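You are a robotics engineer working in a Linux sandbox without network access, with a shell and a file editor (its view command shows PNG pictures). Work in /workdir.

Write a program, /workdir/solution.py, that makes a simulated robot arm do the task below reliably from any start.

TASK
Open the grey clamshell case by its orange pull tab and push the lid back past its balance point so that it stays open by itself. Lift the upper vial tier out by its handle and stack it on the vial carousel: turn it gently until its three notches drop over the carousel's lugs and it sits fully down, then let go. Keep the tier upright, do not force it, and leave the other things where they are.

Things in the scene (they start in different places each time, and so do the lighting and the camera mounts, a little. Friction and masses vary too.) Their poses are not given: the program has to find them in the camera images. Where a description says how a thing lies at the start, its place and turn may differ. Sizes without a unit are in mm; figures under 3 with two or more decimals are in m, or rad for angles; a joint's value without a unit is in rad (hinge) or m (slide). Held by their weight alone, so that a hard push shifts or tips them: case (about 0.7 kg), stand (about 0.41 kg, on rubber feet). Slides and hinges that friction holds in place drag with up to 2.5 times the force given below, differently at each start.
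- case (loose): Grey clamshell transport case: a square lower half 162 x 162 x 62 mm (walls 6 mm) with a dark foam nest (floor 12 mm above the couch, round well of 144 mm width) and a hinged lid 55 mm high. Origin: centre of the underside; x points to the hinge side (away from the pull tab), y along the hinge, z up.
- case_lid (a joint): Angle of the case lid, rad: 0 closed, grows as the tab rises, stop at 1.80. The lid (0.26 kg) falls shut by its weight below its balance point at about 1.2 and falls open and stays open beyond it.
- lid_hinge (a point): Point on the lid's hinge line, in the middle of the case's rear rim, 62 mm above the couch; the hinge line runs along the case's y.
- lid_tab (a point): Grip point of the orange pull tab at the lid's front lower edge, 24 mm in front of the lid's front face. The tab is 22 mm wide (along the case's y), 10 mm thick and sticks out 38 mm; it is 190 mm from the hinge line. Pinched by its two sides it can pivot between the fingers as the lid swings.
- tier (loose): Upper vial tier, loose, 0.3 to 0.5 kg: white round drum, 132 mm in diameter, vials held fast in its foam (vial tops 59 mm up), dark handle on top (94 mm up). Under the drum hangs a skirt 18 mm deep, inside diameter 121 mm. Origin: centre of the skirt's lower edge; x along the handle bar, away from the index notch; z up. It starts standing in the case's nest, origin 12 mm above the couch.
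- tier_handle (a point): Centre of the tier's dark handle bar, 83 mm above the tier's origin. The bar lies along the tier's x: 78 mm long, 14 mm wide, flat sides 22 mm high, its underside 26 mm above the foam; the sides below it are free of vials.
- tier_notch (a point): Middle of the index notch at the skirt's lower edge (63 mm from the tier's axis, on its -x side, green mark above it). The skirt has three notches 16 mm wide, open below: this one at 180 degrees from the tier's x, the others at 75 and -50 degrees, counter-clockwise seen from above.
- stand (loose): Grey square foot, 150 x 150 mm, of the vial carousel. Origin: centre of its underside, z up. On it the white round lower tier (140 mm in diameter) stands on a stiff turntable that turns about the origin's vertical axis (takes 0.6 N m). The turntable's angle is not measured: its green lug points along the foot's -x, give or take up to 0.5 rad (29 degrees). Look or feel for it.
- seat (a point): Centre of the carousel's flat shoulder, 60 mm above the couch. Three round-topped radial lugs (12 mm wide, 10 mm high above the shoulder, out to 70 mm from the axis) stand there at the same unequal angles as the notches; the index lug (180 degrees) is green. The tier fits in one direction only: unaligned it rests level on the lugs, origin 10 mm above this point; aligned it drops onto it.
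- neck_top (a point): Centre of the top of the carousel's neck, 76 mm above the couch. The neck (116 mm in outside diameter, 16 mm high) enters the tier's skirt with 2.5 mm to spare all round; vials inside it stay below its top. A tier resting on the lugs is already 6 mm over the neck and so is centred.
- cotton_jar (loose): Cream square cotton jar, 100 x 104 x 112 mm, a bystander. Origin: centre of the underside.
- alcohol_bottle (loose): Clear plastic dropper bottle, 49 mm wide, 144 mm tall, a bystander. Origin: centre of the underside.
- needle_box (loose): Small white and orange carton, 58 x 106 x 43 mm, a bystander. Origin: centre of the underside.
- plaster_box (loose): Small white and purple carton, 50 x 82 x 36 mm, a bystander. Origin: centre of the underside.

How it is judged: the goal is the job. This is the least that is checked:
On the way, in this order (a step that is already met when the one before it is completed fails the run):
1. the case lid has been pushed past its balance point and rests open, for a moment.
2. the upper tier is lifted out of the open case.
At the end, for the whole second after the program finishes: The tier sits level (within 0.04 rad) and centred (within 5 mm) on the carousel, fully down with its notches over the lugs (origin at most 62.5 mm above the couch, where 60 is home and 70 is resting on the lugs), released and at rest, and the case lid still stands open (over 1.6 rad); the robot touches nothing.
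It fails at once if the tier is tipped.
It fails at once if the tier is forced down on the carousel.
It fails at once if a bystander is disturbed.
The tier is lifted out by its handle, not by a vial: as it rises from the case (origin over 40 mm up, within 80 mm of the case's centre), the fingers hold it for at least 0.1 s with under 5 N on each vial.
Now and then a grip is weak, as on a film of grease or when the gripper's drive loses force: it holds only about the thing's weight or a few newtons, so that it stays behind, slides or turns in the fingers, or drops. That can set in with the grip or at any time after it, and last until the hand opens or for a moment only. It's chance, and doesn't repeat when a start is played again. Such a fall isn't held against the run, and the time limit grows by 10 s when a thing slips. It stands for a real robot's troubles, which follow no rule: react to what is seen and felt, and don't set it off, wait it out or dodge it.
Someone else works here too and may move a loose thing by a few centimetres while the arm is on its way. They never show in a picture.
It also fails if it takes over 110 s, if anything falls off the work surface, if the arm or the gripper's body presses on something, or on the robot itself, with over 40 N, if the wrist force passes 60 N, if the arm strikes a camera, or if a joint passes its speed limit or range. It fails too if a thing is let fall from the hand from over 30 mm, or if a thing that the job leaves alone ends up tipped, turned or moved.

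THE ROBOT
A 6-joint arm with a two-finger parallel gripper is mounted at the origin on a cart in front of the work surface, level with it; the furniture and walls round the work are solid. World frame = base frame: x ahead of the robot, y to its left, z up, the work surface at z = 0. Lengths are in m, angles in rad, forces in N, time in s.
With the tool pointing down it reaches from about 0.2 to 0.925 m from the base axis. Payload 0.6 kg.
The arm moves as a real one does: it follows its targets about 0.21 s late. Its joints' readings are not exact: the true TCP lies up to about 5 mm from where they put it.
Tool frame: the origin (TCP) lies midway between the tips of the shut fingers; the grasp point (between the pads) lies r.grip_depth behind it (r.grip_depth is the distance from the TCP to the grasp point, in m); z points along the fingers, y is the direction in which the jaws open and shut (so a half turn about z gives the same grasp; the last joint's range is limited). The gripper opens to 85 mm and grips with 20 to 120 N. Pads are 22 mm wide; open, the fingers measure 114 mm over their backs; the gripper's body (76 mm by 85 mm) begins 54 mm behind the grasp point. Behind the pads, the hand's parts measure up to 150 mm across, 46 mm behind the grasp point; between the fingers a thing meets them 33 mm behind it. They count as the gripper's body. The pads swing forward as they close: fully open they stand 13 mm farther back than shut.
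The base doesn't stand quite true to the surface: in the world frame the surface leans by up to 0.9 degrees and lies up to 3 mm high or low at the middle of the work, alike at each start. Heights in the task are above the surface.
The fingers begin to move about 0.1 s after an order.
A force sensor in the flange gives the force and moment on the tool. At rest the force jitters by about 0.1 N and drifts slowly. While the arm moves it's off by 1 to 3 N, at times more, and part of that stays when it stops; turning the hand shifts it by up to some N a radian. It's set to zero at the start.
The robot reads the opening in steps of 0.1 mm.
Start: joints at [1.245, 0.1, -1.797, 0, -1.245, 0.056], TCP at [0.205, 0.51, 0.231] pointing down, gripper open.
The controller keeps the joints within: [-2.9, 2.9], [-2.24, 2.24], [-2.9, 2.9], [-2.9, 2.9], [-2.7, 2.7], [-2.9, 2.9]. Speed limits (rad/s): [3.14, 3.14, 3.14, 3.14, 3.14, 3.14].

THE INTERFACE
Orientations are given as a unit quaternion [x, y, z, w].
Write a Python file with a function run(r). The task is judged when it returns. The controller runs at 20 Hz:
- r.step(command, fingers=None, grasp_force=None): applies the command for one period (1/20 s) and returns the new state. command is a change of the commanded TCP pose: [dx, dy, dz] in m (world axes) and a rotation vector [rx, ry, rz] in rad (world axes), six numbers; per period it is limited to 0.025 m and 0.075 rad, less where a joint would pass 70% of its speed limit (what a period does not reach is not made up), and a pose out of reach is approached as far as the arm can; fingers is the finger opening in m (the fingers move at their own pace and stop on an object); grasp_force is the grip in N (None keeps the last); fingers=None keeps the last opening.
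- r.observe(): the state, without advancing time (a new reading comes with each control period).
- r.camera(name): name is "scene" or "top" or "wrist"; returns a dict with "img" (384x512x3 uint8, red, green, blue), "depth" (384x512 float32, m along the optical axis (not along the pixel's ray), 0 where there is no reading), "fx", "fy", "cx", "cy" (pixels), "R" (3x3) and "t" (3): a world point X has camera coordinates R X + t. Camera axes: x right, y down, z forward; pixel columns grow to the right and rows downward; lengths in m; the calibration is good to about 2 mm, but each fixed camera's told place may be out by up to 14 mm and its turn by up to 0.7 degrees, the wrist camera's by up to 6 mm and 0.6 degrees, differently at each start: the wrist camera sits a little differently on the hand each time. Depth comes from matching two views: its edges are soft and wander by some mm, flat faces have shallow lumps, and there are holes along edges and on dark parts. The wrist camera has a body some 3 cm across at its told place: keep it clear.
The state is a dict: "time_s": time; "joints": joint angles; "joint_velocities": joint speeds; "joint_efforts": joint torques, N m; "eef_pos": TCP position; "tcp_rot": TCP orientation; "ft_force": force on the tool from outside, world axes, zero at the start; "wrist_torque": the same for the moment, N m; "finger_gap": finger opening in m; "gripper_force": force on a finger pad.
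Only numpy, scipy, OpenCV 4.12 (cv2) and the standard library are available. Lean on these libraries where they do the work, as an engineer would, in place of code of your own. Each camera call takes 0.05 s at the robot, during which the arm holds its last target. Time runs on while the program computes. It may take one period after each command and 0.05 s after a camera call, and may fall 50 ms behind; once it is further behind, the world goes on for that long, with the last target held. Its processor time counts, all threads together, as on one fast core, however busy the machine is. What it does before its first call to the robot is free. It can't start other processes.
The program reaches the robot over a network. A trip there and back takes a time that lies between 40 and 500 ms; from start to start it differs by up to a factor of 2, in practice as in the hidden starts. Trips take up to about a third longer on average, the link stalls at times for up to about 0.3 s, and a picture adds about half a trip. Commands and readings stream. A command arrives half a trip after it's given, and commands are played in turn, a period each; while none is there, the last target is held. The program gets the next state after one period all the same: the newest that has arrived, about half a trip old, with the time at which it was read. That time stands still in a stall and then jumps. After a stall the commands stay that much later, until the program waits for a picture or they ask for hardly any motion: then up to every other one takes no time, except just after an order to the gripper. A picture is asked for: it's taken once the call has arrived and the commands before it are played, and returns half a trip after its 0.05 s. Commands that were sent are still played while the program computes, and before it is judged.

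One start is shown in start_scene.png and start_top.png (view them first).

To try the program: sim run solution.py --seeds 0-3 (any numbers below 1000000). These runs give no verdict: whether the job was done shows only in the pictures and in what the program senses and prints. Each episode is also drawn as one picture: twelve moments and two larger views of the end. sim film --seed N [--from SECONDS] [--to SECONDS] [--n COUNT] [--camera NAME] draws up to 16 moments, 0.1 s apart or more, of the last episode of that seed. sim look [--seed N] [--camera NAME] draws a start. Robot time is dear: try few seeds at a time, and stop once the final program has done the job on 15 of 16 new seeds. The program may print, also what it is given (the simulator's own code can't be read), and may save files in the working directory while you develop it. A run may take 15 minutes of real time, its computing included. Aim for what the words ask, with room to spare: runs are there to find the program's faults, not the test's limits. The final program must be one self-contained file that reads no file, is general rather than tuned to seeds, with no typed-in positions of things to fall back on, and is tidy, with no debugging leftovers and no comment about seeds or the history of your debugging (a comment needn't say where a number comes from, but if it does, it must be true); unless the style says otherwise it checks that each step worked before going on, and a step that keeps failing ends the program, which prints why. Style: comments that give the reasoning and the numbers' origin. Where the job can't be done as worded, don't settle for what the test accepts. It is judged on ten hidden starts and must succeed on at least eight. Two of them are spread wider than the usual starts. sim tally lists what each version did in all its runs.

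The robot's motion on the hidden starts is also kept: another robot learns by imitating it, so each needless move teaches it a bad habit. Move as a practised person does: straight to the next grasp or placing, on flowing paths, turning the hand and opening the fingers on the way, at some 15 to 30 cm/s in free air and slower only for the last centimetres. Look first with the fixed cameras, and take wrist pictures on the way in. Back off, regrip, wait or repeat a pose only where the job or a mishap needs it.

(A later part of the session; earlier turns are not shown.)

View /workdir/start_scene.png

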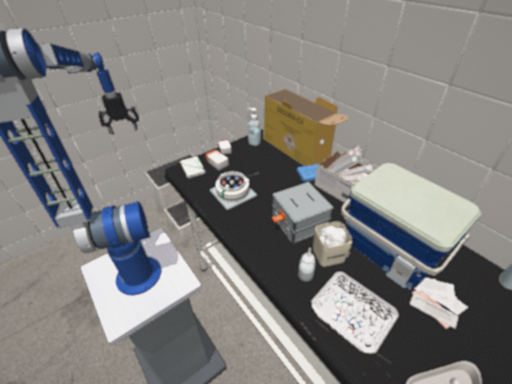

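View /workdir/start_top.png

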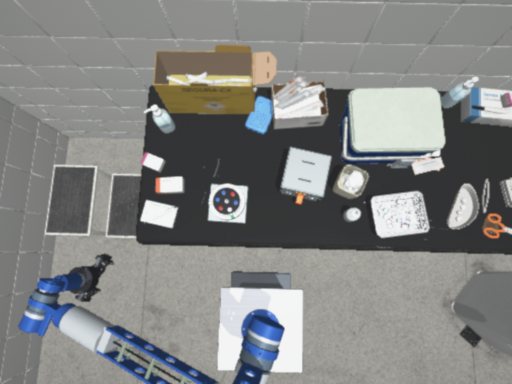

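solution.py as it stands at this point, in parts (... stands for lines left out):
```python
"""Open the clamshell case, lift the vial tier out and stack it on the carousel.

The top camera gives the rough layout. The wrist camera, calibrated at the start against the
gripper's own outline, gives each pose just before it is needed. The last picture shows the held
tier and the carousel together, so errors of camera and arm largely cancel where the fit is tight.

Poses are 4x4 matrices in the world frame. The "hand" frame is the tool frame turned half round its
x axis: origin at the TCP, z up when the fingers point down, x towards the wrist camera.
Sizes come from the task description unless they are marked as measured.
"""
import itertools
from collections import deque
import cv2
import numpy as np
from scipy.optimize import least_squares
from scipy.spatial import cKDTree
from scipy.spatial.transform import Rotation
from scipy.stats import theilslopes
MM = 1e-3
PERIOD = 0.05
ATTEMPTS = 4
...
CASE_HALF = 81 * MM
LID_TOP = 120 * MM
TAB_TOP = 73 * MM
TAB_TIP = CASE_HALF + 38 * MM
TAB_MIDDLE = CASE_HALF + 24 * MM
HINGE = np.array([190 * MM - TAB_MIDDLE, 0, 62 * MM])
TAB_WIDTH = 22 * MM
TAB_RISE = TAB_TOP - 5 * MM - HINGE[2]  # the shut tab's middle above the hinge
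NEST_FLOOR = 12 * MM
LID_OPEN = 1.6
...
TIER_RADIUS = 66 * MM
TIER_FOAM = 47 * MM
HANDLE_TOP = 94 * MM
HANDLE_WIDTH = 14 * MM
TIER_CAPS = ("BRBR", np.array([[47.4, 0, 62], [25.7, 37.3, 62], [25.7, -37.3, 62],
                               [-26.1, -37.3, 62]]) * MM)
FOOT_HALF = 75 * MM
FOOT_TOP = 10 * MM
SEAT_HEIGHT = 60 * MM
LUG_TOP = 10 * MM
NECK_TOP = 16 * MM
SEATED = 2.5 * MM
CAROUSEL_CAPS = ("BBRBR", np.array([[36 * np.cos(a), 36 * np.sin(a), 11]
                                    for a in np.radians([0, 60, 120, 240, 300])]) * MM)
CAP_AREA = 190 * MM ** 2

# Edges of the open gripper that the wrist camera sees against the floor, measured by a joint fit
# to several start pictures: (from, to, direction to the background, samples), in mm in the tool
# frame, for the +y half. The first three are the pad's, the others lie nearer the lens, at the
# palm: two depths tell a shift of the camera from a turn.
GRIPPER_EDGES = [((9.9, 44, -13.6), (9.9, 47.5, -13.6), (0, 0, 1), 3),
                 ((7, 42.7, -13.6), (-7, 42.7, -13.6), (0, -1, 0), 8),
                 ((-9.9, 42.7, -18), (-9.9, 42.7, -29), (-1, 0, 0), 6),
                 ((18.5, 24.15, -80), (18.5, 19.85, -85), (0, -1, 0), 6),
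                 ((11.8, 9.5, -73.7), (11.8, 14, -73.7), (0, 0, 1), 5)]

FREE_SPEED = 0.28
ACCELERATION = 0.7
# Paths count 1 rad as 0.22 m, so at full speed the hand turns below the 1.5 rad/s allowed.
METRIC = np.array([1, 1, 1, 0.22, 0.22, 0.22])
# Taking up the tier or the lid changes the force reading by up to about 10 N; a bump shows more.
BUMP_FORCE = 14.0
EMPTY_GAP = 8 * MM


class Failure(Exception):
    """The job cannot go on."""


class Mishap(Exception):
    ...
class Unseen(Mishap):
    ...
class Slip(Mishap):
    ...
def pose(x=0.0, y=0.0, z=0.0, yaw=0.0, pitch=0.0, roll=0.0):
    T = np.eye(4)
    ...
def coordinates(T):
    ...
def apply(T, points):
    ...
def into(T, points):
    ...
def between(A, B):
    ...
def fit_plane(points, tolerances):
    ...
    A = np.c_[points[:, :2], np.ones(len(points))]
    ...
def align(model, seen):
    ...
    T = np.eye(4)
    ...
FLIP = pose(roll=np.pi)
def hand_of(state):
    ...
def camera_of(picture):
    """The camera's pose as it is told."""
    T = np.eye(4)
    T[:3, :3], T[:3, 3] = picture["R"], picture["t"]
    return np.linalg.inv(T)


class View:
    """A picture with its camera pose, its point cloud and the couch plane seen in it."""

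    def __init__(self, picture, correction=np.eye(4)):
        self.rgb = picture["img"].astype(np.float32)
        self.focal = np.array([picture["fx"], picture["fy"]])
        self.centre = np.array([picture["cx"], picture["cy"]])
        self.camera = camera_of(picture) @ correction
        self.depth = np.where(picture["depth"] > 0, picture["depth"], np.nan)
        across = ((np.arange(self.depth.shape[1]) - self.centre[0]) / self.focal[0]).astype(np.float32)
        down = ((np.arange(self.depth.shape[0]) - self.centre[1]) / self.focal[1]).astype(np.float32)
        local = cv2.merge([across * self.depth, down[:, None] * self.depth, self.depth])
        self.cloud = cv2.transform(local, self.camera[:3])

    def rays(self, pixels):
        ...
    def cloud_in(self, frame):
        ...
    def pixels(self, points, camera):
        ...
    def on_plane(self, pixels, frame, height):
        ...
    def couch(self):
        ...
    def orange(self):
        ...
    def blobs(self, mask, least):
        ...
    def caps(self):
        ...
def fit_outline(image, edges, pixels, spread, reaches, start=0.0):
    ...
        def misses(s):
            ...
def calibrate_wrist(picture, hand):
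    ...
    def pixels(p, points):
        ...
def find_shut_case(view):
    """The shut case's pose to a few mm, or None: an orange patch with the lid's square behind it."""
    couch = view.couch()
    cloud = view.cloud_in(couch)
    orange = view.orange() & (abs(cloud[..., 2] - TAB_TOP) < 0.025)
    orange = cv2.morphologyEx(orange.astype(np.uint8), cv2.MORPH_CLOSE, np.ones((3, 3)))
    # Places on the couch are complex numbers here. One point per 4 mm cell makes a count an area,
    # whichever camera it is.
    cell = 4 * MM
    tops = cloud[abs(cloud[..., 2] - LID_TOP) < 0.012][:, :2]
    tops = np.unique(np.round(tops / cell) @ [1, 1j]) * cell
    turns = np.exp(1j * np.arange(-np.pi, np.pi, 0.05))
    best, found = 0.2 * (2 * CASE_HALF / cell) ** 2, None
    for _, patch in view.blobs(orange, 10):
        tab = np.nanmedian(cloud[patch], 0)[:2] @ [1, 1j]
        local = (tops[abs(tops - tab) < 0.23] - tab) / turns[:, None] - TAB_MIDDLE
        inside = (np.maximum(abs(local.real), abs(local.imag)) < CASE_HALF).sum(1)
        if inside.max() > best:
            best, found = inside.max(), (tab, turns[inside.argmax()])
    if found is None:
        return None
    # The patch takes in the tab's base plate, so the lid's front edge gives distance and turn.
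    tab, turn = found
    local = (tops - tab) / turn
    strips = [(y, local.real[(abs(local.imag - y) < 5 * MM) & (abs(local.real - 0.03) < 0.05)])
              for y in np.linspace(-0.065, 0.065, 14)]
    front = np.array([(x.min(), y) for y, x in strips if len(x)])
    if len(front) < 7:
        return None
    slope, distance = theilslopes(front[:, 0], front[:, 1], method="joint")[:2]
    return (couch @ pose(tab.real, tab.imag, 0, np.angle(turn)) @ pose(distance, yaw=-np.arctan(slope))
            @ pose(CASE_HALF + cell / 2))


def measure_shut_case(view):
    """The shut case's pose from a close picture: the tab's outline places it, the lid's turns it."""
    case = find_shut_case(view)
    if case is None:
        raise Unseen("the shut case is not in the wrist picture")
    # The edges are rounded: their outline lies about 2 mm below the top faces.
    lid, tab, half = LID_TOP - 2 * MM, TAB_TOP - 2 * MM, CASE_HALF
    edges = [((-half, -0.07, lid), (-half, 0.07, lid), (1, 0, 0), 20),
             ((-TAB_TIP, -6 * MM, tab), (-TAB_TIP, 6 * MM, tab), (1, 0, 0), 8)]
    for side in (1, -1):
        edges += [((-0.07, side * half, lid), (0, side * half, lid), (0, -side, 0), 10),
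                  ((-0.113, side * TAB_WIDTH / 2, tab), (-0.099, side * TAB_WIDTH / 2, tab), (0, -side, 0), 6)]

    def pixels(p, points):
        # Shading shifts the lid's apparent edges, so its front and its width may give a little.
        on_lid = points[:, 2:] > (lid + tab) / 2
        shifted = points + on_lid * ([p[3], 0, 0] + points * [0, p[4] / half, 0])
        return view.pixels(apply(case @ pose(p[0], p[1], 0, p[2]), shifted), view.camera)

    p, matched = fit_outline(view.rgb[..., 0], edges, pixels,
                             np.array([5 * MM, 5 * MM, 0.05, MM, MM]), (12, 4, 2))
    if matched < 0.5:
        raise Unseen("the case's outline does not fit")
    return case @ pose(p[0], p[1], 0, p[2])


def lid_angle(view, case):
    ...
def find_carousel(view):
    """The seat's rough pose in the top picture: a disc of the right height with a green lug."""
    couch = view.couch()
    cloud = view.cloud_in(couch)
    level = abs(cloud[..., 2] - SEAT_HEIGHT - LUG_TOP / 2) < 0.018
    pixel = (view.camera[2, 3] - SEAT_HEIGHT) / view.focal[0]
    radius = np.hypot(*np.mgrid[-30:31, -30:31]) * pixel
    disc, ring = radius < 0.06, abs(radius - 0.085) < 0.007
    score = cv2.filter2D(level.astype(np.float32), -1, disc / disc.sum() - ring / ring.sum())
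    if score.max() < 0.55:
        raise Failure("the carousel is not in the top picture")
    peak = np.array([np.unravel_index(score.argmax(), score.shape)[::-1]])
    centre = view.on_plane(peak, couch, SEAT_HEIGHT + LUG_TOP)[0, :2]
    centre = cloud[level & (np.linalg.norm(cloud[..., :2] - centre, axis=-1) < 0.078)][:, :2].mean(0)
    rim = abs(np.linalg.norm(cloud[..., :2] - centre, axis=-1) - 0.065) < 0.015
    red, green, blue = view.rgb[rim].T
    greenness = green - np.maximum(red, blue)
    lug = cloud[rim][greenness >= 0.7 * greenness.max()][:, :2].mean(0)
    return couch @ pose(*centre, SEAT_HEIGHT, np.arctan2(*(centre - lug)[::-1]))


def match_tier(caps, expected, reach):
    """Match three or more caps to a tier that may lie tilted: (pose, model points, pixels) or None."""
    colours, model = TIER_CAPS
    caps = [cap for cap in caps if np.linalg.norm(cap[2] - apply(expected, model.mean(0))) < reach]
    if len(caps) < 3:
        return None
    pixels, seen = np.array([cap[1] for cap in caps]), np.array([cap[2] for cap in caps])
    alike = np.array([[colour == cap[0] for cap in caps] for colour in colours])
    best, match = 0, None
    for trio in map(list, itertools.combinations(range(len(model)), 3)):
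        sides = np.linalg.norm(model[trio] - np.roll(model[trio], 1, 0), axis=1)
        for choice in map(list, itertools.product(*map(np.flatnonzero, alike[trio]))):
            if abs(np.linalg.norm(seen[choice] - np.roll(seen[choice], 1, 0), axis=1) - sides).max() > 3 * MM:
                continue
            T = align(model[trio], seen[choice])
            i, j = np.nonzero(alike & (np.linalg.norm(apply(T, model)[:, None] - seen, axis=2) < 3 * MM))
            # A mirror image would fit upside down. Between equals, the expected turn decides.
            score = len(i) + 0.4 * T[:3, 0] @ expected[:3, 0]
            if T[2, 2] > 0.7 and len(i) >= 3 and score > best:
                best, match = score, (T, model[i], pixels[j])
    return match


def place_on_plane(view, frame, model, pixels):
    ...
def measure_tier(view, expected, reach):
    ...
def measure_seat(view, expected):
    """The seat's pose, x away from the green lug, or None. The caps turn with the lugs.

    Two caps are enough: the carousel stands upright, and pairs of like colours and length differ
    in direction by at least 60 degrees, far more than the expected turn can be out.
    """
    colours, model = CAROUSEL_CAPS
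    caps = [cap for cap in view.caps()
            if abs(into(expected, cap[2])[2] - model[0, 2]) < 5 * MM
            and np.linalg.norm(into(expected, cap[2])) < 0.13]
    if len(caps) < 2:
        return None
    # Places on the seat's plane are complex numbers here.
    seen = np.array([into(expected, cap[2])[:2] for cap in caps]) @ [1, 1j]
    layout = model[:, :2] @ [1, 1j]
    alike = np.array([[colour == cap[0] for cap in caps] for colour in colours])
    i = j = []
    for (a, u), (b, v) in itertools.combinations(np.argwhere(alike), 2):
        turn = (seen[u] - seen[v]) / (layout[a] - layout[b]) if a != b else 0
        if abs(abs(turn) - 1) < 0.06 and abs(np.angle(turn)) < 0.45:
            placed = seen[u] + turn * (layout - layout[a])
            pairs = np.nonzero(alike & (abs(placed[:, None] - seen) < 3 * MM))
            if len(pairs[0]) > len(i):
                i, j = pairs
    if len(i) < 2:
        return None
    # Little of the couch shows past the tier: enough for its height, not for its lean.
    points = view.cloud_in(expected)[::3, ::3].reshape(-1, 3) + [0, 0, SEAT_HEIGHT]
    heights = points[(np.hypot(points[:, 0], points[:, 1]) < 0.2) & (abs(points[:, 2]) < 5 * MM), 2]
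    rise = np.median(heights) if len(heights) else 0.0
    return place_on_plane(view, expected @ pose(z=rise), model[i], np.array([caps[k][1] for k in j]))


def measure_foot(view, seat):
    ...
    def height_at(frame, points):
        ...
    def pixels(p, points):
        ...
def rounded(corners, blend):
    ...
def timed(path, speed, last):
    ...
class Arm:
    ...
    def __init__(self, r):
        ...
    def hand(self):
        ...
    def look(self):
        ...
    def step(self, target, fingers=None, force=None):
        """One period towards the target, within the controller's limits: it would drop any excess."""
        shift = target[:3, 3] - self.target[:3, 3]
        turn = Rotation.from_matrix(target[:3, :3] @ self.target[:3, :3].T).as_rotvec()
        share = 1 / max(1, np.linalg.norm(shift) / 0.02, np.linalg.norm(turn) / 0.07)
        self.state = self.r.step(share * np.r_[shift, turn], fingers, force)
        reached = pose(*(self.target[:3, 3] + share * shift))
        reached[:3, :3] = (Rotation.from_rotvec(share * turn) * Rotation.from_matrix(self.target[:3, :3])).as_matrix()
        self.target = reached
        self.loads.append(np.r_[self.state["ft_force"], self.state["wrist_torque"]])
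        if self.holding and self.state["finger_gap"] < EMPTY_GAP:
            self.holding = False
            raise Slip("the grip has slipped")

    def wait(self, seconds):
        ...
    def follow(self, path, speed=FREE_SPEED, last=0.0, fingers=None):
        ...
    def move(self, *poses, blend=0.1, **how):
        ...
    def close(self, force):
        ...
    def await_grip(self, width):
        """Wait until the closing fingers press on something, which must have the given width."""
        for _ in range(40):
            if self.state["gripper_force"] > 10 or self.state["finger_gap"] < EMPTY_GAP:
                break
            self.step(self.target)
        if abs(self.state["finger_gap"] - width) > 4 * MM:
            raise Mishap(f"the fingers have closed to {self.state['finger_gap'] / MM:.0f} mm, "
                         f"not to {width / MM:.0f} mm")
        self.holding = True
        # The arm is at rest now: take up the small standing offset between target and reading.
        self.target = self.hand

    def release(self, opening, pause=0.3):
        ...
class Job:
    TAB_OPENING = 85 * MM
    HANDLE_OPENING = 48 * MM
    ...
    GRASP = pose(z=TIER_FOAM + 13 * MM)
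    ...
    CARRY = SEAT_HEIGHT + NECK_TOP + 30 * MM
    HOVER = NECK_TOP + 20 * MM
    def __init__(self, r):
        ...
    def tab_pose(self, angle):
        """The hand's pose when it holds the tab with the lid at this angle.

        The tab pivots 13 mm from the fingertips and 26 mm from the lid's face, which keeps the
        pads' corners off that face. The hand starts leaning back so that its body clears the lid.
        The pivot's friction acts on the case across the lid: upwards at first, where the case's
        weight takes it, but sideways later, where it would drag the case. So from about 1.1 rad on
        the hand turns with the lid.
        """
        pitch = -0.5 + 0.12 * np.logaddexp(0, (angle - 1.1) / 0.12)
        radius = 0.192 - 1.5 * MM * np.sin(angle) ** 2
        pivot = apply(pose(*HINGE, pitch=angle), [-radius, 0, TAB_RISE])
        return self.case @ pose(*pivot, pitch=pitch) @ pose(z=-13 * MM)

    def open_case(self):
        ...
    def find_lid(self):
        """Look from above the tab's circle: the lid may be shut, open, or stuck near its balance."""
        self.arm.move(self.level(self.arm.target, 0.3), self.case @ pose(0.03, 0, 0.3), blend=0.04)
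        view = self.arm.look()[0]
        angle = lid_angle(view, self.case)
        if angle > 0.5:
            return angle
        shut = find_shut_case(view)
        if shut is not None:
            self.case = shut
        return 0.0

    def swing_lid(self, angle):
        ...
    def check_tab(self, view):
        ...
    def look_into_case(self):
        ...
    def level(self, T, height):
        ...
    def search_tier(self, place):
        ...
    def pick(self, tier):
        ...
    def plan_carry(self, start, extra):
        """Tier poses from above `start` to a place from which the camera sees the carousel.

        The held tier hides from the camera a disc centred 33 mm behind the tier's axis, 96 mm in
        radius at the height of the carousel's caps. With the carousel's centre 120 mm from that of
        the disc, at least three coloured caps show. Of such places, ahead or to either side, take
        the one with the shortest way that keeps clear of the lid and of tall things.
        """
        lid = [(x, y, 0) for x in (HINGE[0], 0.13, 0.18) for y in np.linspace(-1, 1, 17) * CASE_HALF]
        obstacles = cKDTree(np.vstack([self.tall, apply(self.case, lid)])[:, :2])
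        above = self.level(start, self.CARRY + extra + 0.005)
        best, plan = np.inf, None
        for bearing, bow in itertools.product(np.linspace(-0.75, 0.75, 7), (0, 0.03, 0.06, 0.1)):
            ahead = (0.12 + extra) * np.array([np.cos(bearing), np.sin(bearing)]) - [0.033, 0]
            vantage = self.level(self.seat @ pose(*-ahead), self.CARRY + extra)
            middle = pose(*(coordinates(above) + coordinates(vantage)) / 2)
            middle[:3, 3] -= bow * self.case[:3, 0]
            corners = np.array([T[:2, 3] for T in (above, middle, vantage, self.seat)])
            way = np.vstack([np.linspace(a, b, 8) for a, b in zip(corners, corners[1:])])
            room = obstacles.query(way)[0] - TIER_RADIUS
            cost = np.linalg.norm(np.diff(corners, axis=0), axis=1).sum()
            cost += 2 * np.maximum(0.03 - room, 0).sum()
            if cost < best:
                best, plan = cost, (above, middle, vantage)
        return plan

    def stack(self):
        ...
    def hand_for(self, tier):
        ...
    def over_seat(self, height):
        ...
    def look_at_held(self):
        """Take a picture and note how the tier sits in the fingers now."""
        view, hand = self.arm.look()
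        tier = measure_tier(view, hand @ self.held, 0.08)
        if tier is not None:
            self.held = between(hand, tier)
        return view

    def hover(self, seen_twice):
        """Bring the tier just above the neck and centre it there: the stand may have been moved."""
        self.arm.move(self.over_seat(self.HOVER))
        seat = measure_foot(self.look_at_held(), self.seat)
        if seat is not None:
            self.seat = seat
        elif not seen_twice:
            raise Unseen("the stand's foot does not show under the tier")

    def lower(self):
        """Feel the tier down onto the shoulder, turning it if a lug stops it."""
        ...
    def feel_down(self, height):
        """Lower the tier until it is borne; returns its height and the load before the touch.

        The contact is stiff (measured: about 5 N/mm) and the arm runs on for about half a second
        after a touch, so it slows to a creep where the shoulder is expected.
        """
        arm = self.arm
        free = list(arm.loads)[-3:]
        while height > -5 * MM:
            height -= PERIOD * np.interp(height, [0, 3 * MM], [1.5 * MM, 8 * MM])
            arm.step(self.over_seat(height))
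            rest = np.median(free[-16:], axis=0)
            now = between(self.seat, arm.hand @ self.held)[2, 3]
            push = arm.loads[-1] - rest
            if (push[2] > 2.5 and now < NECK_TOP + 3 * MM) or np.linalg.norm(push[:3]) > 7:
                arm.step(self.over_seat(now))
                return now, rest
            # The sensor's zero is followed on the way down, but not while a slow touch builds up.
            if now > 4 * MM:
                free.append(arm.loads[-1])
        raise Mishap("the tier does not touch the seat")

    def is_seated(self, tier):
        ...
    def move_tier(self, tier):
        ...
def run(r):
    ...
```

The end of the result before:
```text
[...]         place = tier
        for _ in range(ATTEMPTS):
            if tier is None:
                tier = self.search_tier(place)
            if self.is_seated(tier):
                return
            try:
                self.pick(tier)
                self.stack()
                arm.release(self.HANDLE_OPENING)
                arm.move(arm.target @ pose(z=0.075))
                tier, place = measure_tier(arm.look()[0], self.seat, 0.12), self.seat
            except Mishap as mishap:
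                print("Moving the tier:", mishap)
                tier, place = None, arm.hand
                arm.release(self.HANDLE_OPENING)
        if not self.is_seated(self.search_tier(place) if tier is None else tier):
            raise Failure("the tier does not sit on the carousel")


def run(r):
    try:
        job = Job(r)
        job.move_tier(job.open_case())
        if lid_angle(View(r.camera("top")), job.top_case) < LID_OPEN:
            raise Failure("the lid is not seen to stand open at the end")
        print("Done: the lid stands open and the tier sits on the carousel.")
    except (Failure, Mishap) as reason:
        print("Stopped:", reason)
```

```bash
cd /workdir; python3 - <<'E'
s=open('solution_dev.py').read()
def rep(a,b):
    global s
    assert a in s,a
    s=s.replace(a,b)
rep('''The last picture shows the held
tier and the carousel together, so errors of camera and arm largely cancel where the fit is tight.''','''The held tier and the carousel
are measured in the same pictures, so errors of camera and arm largely cancel where the fit is
tight. A step that goes wrong is tried again from a new look; if it keeps failing, the run ends.''')
rep("A picture with its camera pose, its point cloud and the couch plane seen in it.","A picture with its camera's pose and its point cloud (NaN where there is no depth).")
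rep('''        across = ((np.arange(self.depth.shape[1]) - self.centre[0]) / self.focal[0]).astype(np.float32)
        down = ((np.arange(self.depth.shape[0]) - self.centre[1]) / self.focal[1]).astype(np.float32)
''','''        across, down = (((np.arange(n) - c) / f).astype(np.float32)
                        for n, c, f in zip(self.depth.shape[::-1], self.centre, self.focal))
''')
rep("The shut case's pose to a few mm, or None: an orange patch with the lid's square behind it.","The shut case's rough pose, or None: an orange patch with the lid's square behind it.")
rep('''    return (couch @ pose(tab.real, tab.imag, 0, np.angle(turn)) @ pose(distance, yaw=-np.arctan(slope))
            @ pose(CASE_HALF + cell / 2))''','''    at_tab = couch @ pose(tab.real, tab.imag, 0, np.angle(turn))
    return at_tab @ pose(distance, yaw=-np.arctan(slope)) @ pose(CASE_HALF + cell / 2)''')
rep("The shut case's pose from a close picture: the tab's outline places it, the lid's turns it.","The shut case's pose from close by: the tab's outline places it, the lid's turns it.")
rep('''        edges += [((-0.07, side * half, lid), (0, side * half, lid), (0, -side, 0), 10),
                  ((-0.113, side * TAB_WIDTH / 2, tab), (-0.099, side * TAB_WIDTH / 2, tab), (0, -side, 0), 6)]''','''        flank = side * TAB_WIDTH / 2
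        edges += [((-0.07, side * half, lid), (0, side * half, lid), (0, -side, 0), 10),
                  ((-0.113, flank, tab), (-0.099, flank, tab), (0, -side, 0), 6)]''')
rep('''    centre = cloud[level & (np.linalg.norm(cloud[..., :2] - centre, axis=-1) < 0.078)][:, :2].mean(0)
''','''    near = np.linalg.norm(cloud[..., :2] - centre, axis=-1) < 0.078
    centre = cloud[level & near][:, :2].mean(0)
''')
rep("Match three or more caps to a tier that may lie tilted: (pose, model points, pixels) or None.","Match three or more caps to a tier, tilted or not: (pose, model points, pixels) or None.")
rep('''            if abs(np.linalg.norm(seen[choice] - np.roll(seen[choice], 1, 0), axis=1) - sides).max() > 3 * MM:
''','''            lengths = np.linalg.norm(seen[choice] - np.roll(seen[choice], 1, 0), axis=1)
            if abs(lengths - sides).max() > 3 * MM:
''')
rep('''            i, j = np.nonzero(alike & (np.linalg.norm(apply(T, model)[:, None] - seen, axis=2) < 3 * MM))
''','''            misses = np.linalg.norm(apply(T, model)[:, None] - seen, axis=2)
            i, j = np.nonzero(alike & (misses < 3 * MM))
''')
rep('''    return place_on_plane(view, expected @ pose(z=rise), model[i], np.array([caps[k][1] for k in j]))''','''    pixels = np.array([caps[k][1] for k in j])
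    return place_on_plane(view, expected @ pose(z=rise), model[i], pixels)''')
rep("One period towards the target, within the controller's limits: it would drop any excess.","One period towards the target, within the controller's limits, as it drops any excess.")
rep('''        reached[:3, :3] = (Rotation.from_rotvec(share * turn) * Rotation.from_matrix(self.target[:3, :3])).as_matrix()
''','''        turned = Rotation.from_rotvec(share * turn) * Rotation.from_matrix(self.target[:3, :3])
        reached[:3, :3] = turned.as_matrix()
''')
rep("Look from above the tab's circle: the lid may be shut, open, or stuck near its balance.","Look from above the tab's circle: the lid may be shut, open or stuck near its balance.")
rep('''        lid = [(x, y, 0) for x in (HINGE[0], 0.13, 0.18) for y in np.linspace(-1, 1, 17) * CASE_HALF]
''','''        # The open lid overhangs the couch from the hinge to about 0.18 m behind the case's centre.
        lid = list(itertools.product((HINGE[0], 0.13, 0.18), np.linspace(-CASE_HALF, CASE_HALF, 17),
                                     [0]))
''')
rep('''        the hand turns with the lid.
''','''        the hand turns with the lid. The circle is also 1.5 mm flatter at the top, so that the hand
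        does not lift the case there.
''')
rep('''FREE_SPEED = 0.28
ACCELERATION = 0.7
''','''FREE_SPEED = 0.28  # m/s
ACCELERATION = 0.7  # m/s^2
''')
rep("EMPTY_GAP = 8 * MM\n","EMPTY_GAP = 8 * MM  # well under the handle's width, the narrowest thing gripped\nFIRM_GRIP = 10.0  # half the least grip that can be ordered\n")
rep("SEATED = 2.5 * MM\n","SEATED = 2.5 * MM  # the most that a tier which is fully down may stand above the seat\n")
rep("CAP_AREA = 190 * MM ** 2\n","CAP_AREA = 190 * MM ** 2  # measured\n")
rep('''        for _ in range(40):
            if self.state["gripper_force"] > 10 or''','''        for _ in range(30):
            if self.state["gripper_force"] > FIRM_GRIP or''')
rep('''        self.holding = True
''','''        if self.state["gripper_force"] <= FIRM_GRIP:
            raise Mishap("the grip does not build up")
        self.holding = True
''')
rep('''    def hover(self, seen_twice):
        """Bring the tier just above the neck and centre it there: the stand may have been moved."""
''','''    def hover(self, seen_twice):
        """Bring the tier above the neck and find the centre anew: the stand may have been moved.

        If the foot does not show, the caps' pose will do once two looks have agreed on it.
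        """
''')
rep('''            push = arm.loads[-1] - rest
''','''            push = arm.loads[-1] - rest
            # 2.5 N is less than the tier's weight and well over the noise of so slow a move.
''')
open('solution_dev.py','w').write(s)
open('solution.py','w').write(''.join(l for l in s.splitlines(True) if '#DEV' not in l))
E
awk 'length>100{print FNR": "length}' solution.py; grep -n "print\|DEV" solution.py; sim run solution.py --seeds 100-107
```

```text
683:                print("Opening the case:", mishap)
821:                print("Stacking the tier:", mishap)
923:                print("Moving the tier:", mishap)
936:        print("Done: the lid stands open and the tier sits on the carousel.")
938:        print("Stopped:", reason)
seed 100: ran (20.83 s)
  peaks (forces smoothed over 0.04 s; joint_speed as a share of its limit): {'wrist_N': 5.72, 'joint_speed': 0.33}
  printed:
    Done: the lid stands open and the tier sits on the carousel.
seed 101: ran (21.36 s)
  peaks (forces smoothed over 0.04 s; joint_speed as a share of its limit): {'wrist_N': 5.92, 'joint_speed': 0.33}
  printed:
    Done: the lid stands open and the tier sits on the carousel.
seed 102: ran (20.71 s)
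  peaks (forces smoothed over 0.04 s; joint_speed as a share of its limit): {'wrist_N': 6.02, 'joint_speed': 0.31}; upsets: ['stand was moved 26 mm at 12.3 s']
  printed:
    Done: the lid stands open and the tier sits on the carousel.
seed 103: ran (20.84 s)
  peaks (forces smoothed over 0.04 s; joint_speed as a share of its limit): {'wrist_N': 5.83, 'joint_speed': 0.34}; upsets: ['stand was moved 18 mm at 2.2 s']
  printed:
    Done: the lid stands open and the tier sits on the carousel.
seed 104: ran (20.43 s)
  peaks (forces smoothed over 0.04 s; joint_speed as a share of its limit): {'wrist_N': 5.0, 'joint_speed': 0.29}
  printed:
    Done: the lid stands open and the tier sits on the carousel.
seed 105: ran (20.78 s)
  peaks (forces smoothed over 0.04 s; joint_speed as a share of its limit): {'wrist_N': 5.43, 'joint_speed': 0.29}; upsets: ['stand was moved 29 mm at 12.5 s']
  printed:
    Done: the lid stands open and the tier sits on the carousel.
seed 106: ran (22.04 s)
  peaks (forces smoothed over 0.04 s; joint_speed as a share of its limit): {'wrist_N': 5.99, 'joint_speed': 0.32}
  printed:
    Done: the lid stands open and the tier sits on the carousel.
seed 107: ran (21.59 s)
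  peaks (forces smoothed over 0.04 s; joint_speed as a share of its limit): {'wrist_N': 6.0, 'joint_speed': 0.29}
  printed:
    Done: the lid stands open and the tier sits on the carousel.
seed 100 drawn, picture: /workdir/pics/film_52_100.png
seed 101 drawn, picture: /workdir/pics/film_52_101.png
seed 102 drawn, picture: /workdir/pics/film_52_102.png
seed 103 drawn, picture: /workdir/pics/film_52_103.png
seed 104 drawn, picture: /workdir/pics/film_52_104.png
seed 105 drawn, picture: /workdir/pics/film_52_105.png
seed 106 drawn, picture: /workdir/pics/film_52_106.png
seed 107 drawn, picture: /workdir/pics/film_52_107.png
8 run
```

```bash
cd /workdir; sim run solution.py --seeds 108-115 | grep -v drawn; python3 - <<'E'
import cv2,glob,numpy as np
A=[cv2.resize(cv2.imread(glob.glob(f'pics/film_*_{k}.png')[0])[675:],None,fx=.8,fy=.8,interpolation=cv2.INTER_AREA) for k in range(100,116)]
for n,B in (('a',A[:8]),('b',A[8:])): cv2.imwrite(n+'.png',np.hstack([np.vstack(B[:4]),np.vstack(B[4:])]))
E
sim tally | tail -8
```

View /workdir/a.png

View /workdir/b.png

```text
seed 108: ran (20.69 s)
  peaks (forces smoothed over 0.04 s; joint_speed as a share of its limit): {'wrist_N': 5.27, 'joint_speed': 0.31}; upsets: ['stand was moved 27 mm at 3.4 s']
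  printed:
    Done: the lid stands open and the tier sits on the carousel.
seed 109: ran (21.49 s)
  peaks (forces smoothed over 0.04 s; joint_speed as a share of its limit): {'wrist_N': 6.85, 'joint_speed': 0.32}
  printed:
    Done: the lid stands open and the tier sits on the carousel.
seed 110: ran (21.98 s)
  peaks (forces smoothed over 0.04 s; joint_speed as a share of its limit): {'wrist_N': 6.97, 'joint_speed': 0.37}
  printed:
    Done: the lid stands open and the tier sits on the carousel.
seed 111: ran (20.69 s)
  peaks (forces smoothed over 0.04 s; joint_speed as a share of its limit): {'wrist_N': 5.11, 'joint_speed': 0.34}
  printed:
    Done: the lid stands open and the tier sits on the carousel.
seed 112: ran (21.56 s)
  peaks (forces smoothed over 0.04 s; joint_speed as a share of its limit): {'wrist_N': 6.76, 'joint_speed': 0.3}
  printed:
    Done: the lid stands open and the tier sits on the carousel.
seed 113: ran (21.47 s)
  peaks (forces smoothed over 0.04 s; joint_speed as a share of its limit): {'wrist_N': 6.64, 'joint_speed': 0.33}
  printed:
    Done: the lid stands open and the tier sits on the carousel.
seed 114: ran (20.84 s)
  peaks (forces smoothed over 0.04 s; joint_speed as a share of its limit): {'wrist_N': 4.86, 'joint_speed': 0.31}
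  printed:
    Done: the lid stands open and the tier sits on the carousel.
seed 115: ran (22.23 s)
  peaks (forces smoothed over 0.04 s; joint_speed as a share of its limit): {'wrist_N': 5.85, 'joint_speed': 0.29}
  printed:
    Done: the lid stands open and the tier sits on the carousel.
8 run
version 12, dev.py: 1 runs, on seeds 19; peak wrist force 11 N, highest fall 2 mm, largest shift of a thing to be left alone 0 mm
version 13, dev.py: 1 runs, on seeds 20; peak wrist force 33 N, highest fall 12 mm, largest shift of a thing to be left alone 0 mm
version 14, dev.py: 1 runs, on seeds 18; peak wrist force 6 N, highest fall 0 mm, largest shift of a thing to be left alone 0 mm
version 15, dev.py: 1 runs, on seeds 20; peak wrist force 19 N, highest fall 16 mm, largest shift of a thing to be left alone 0 mm
version 16, dev.py: 1 runs, on seeds 21; peak wrist force 34 N, highest fall 6 mm, largest shift of a thing to be left alone 0 mm
version 17, dev.py: 1 runs, on seeds 21; peak wrist force 7 N, highest fall 0 mm, largest shift of a thing to be left alone 0 mm
version 18, dev.py: 1 runs, on seeds 22; peak wrist force 5 N, highest fall 20 mm, largest shift of a thing to be left alone 0 mm
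version 19, solution.py as it stands: 16 runs, on seeds 100-115; peak wrist force 7 N, highest fall 0 mm, largest shift of a thing to be left alone 0 mm
```

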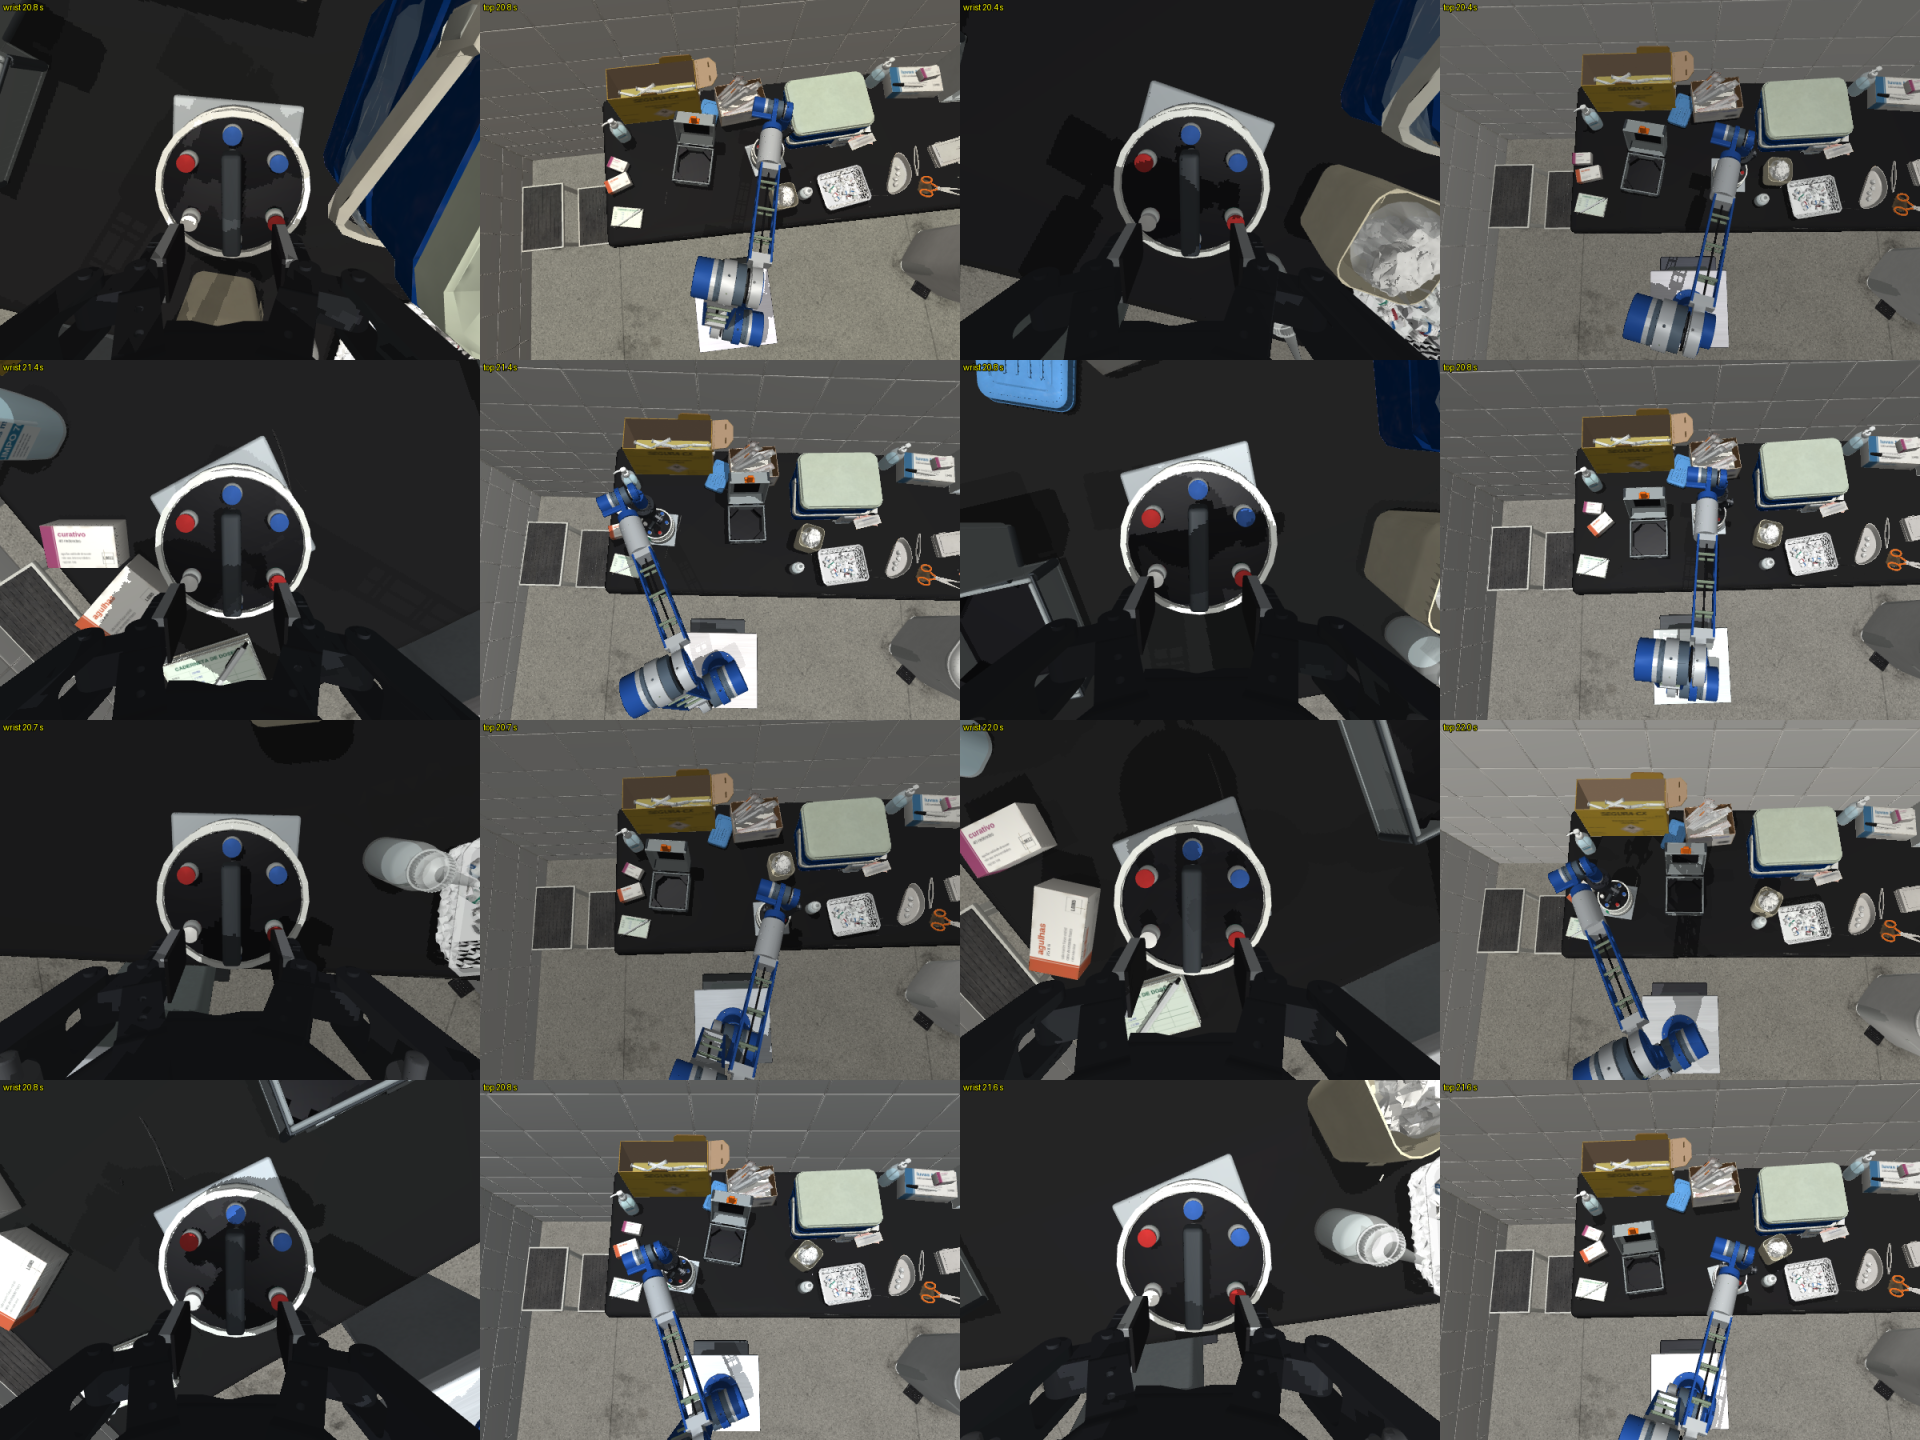

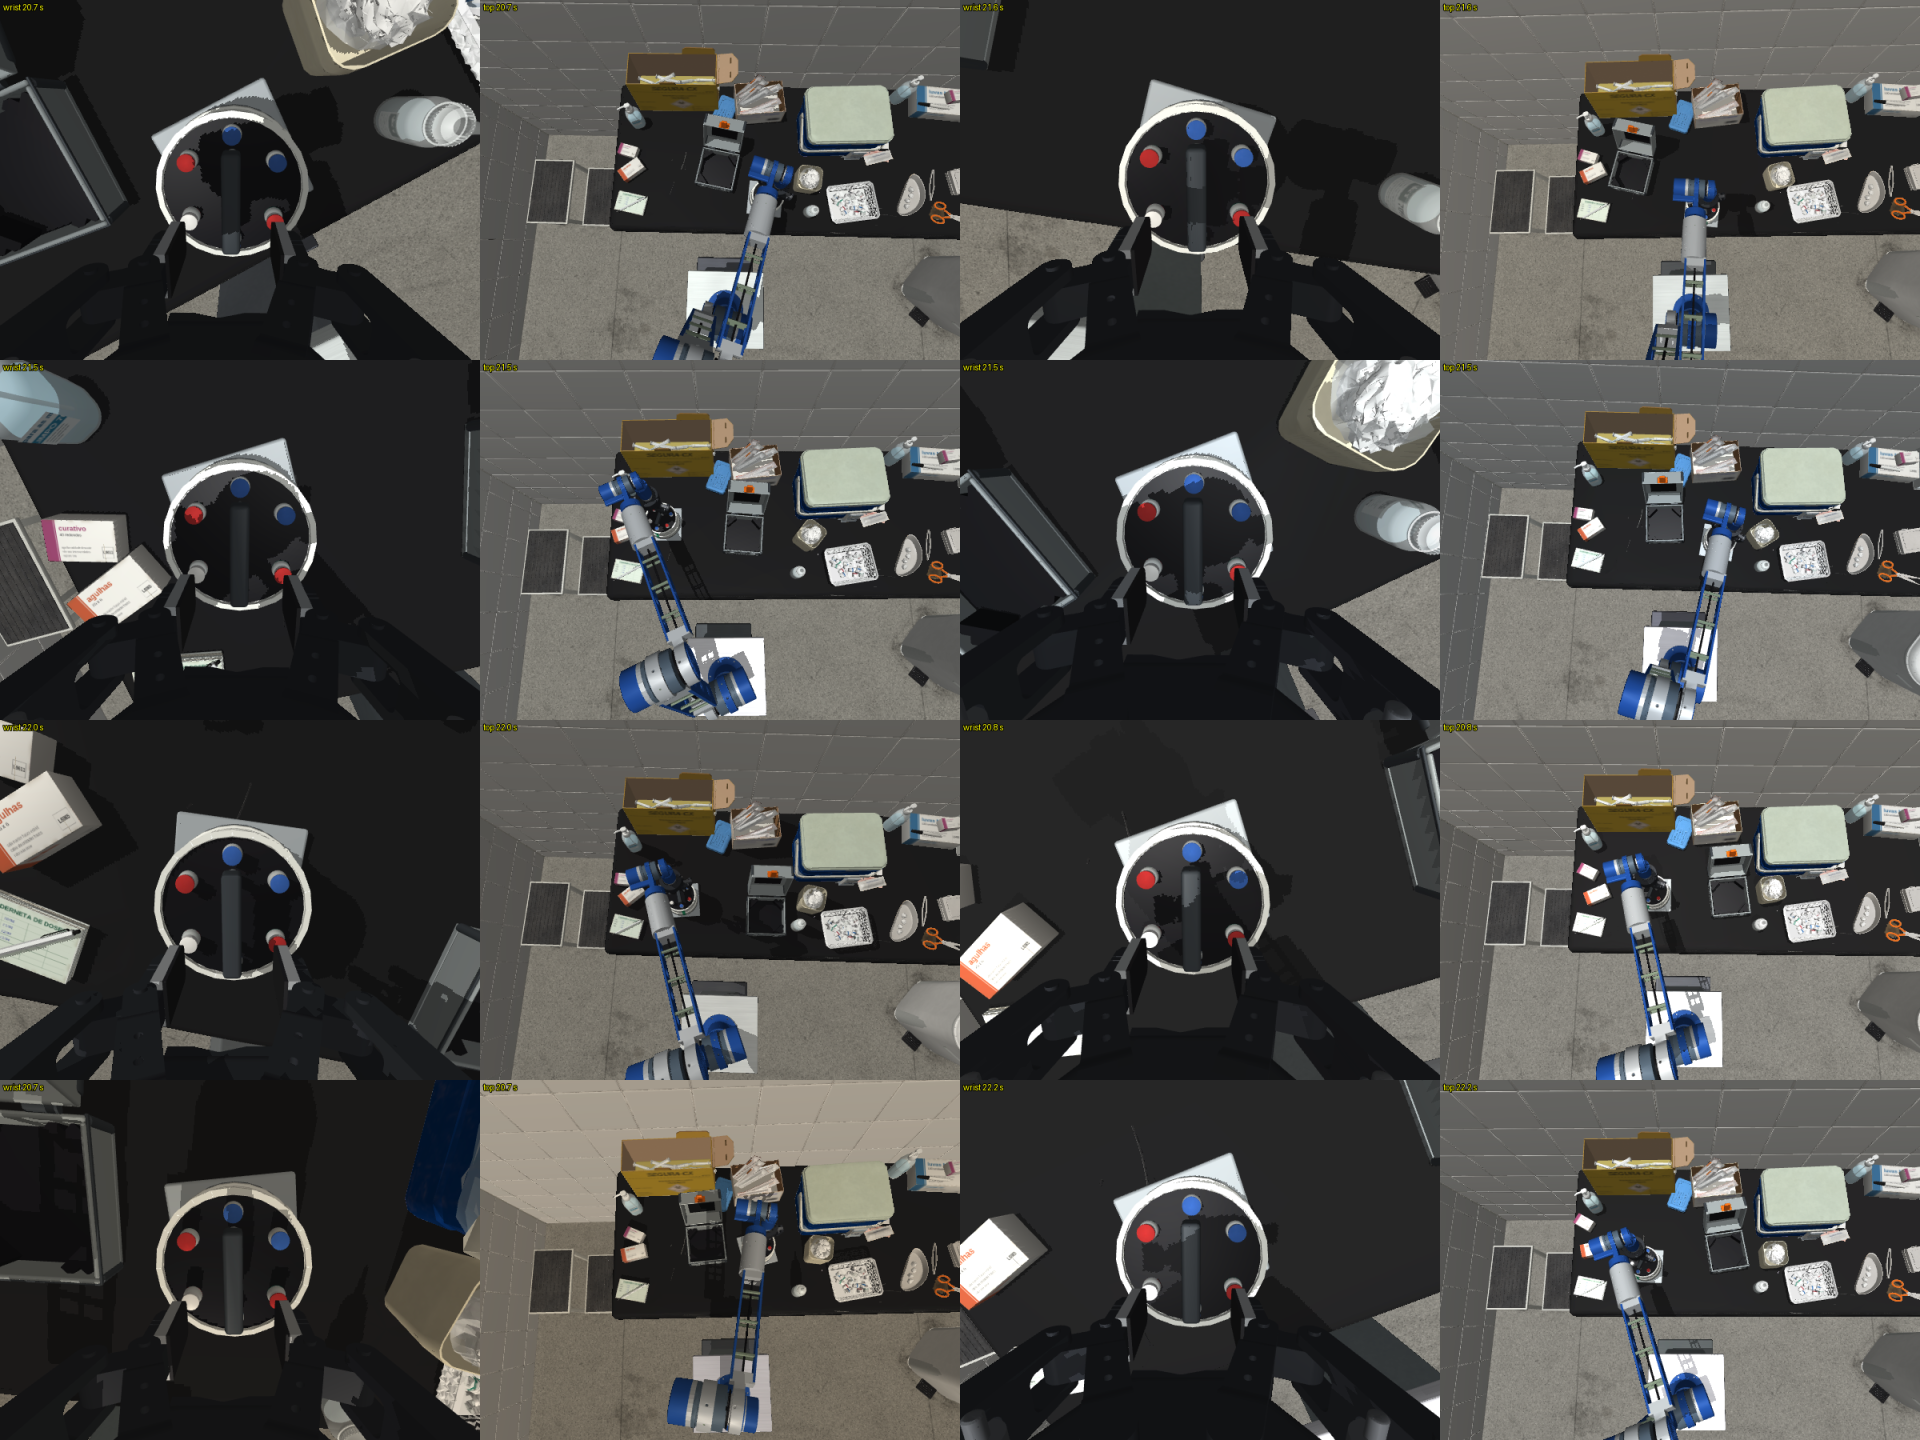

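```bash
cd /workdir; sim film --seed 100 --from 12 --to 15.5 --n 8 --camera top; cp pics/$(ls -t pics | head -1) a.png; sim tally | head -12; rm -f f.py dev.py
```

View /workdir/a.png

```text
picture: /workdir/pics/part_2_100.png
versions 1-7: 33 runs
version 8, dev.py: 1 runs, on seeds 17; peak wrist force 13 N, highest fall 0 mm, largest shift of a thing to be left alone 0 mm
version 9, dev.py: 1 runs, on seeds 18; peak wrist force 6 N, highest fall 0 mm, largest shift of a thing to be left alone 0 mm
version 10, dev.py: 1 runs, on seeds 15; peak wrist force 7 N, highest fall 27 mm, largest shift of a thing to be left alone 0 mm
version 11, dev.py: 1 runs, on seeds 18; peak wrist force 6 N, highest fall 0 mm, largest shift of a thing to be left alone 0 mm
version 12, dev.py: 1 runs, on seeds 19; peak wrist force 11 N, highest fall 2 mm, largest shift of a thing to be left alone 0 mm
version 13, dev.py: 1 runs, on seeds 20; peak wrist force 33 N, highest fall 12 mm, largest shift of a thing to be left alone 0 mm
version 14, dev.py: 1 runs, on seeds 18; peak wrist force 6 N, highest fall 0 mm, largest shift of a thing to be left alone 0 mm
version 15, dev.py: 1 runs, on seeds 20; peak wrist force 19 N, highest fall 16 mm, largest shift of a thing to be left alone 0 mm
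version 16, dev.py: 1 runs, on seeds 21; peak wrist force 34 N, highest fall 6 mm, largest shift of a thing to be left alone 0 mm
version 17, dev.py: 1 runs, on seeds 21; peak wrist force 7 N, highest fall 0 mm, largest shift of a thing to be left alone 0 mm
version 18, dev.py: 1 runs, on seeds 22; peak wrist force 5 N, highest fall 20 mm, largest shift of a thing to be left alone 0 mm
```

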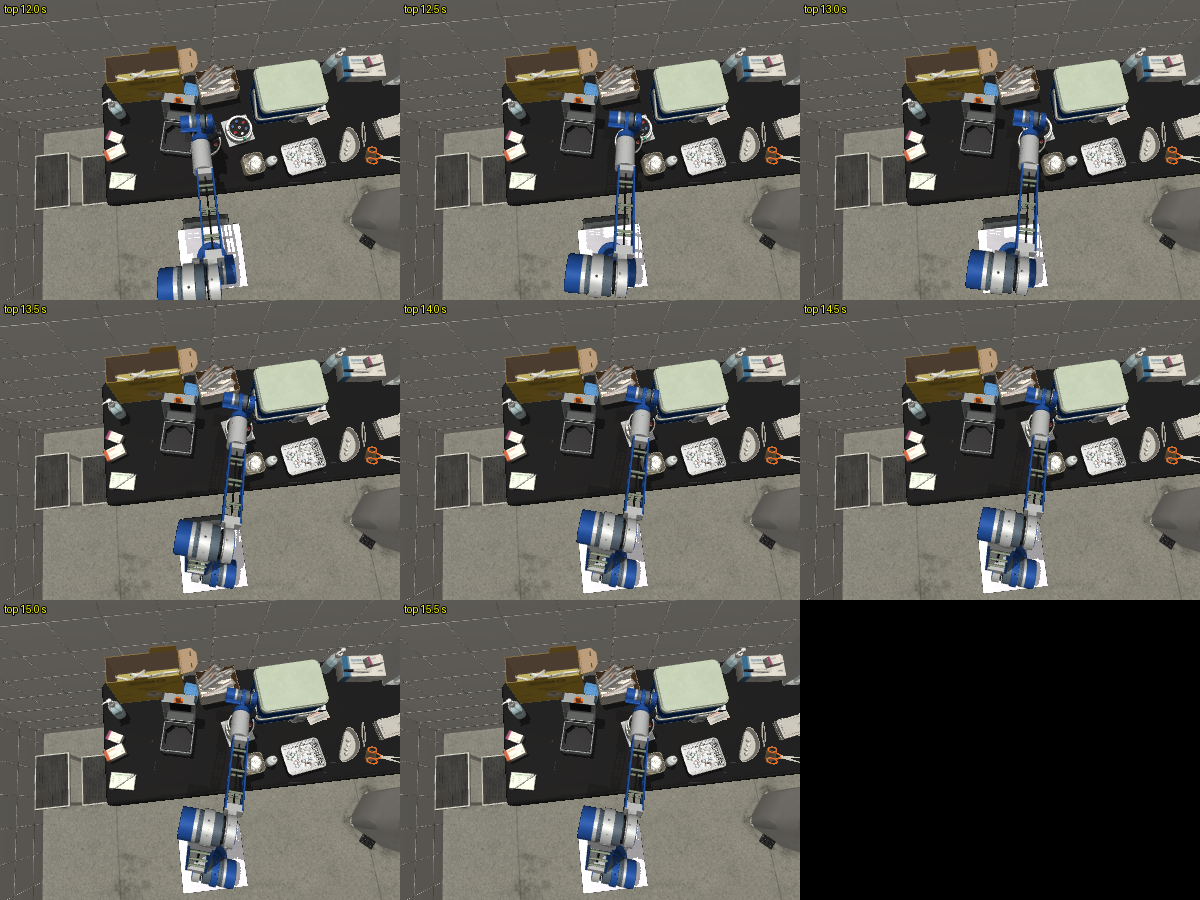

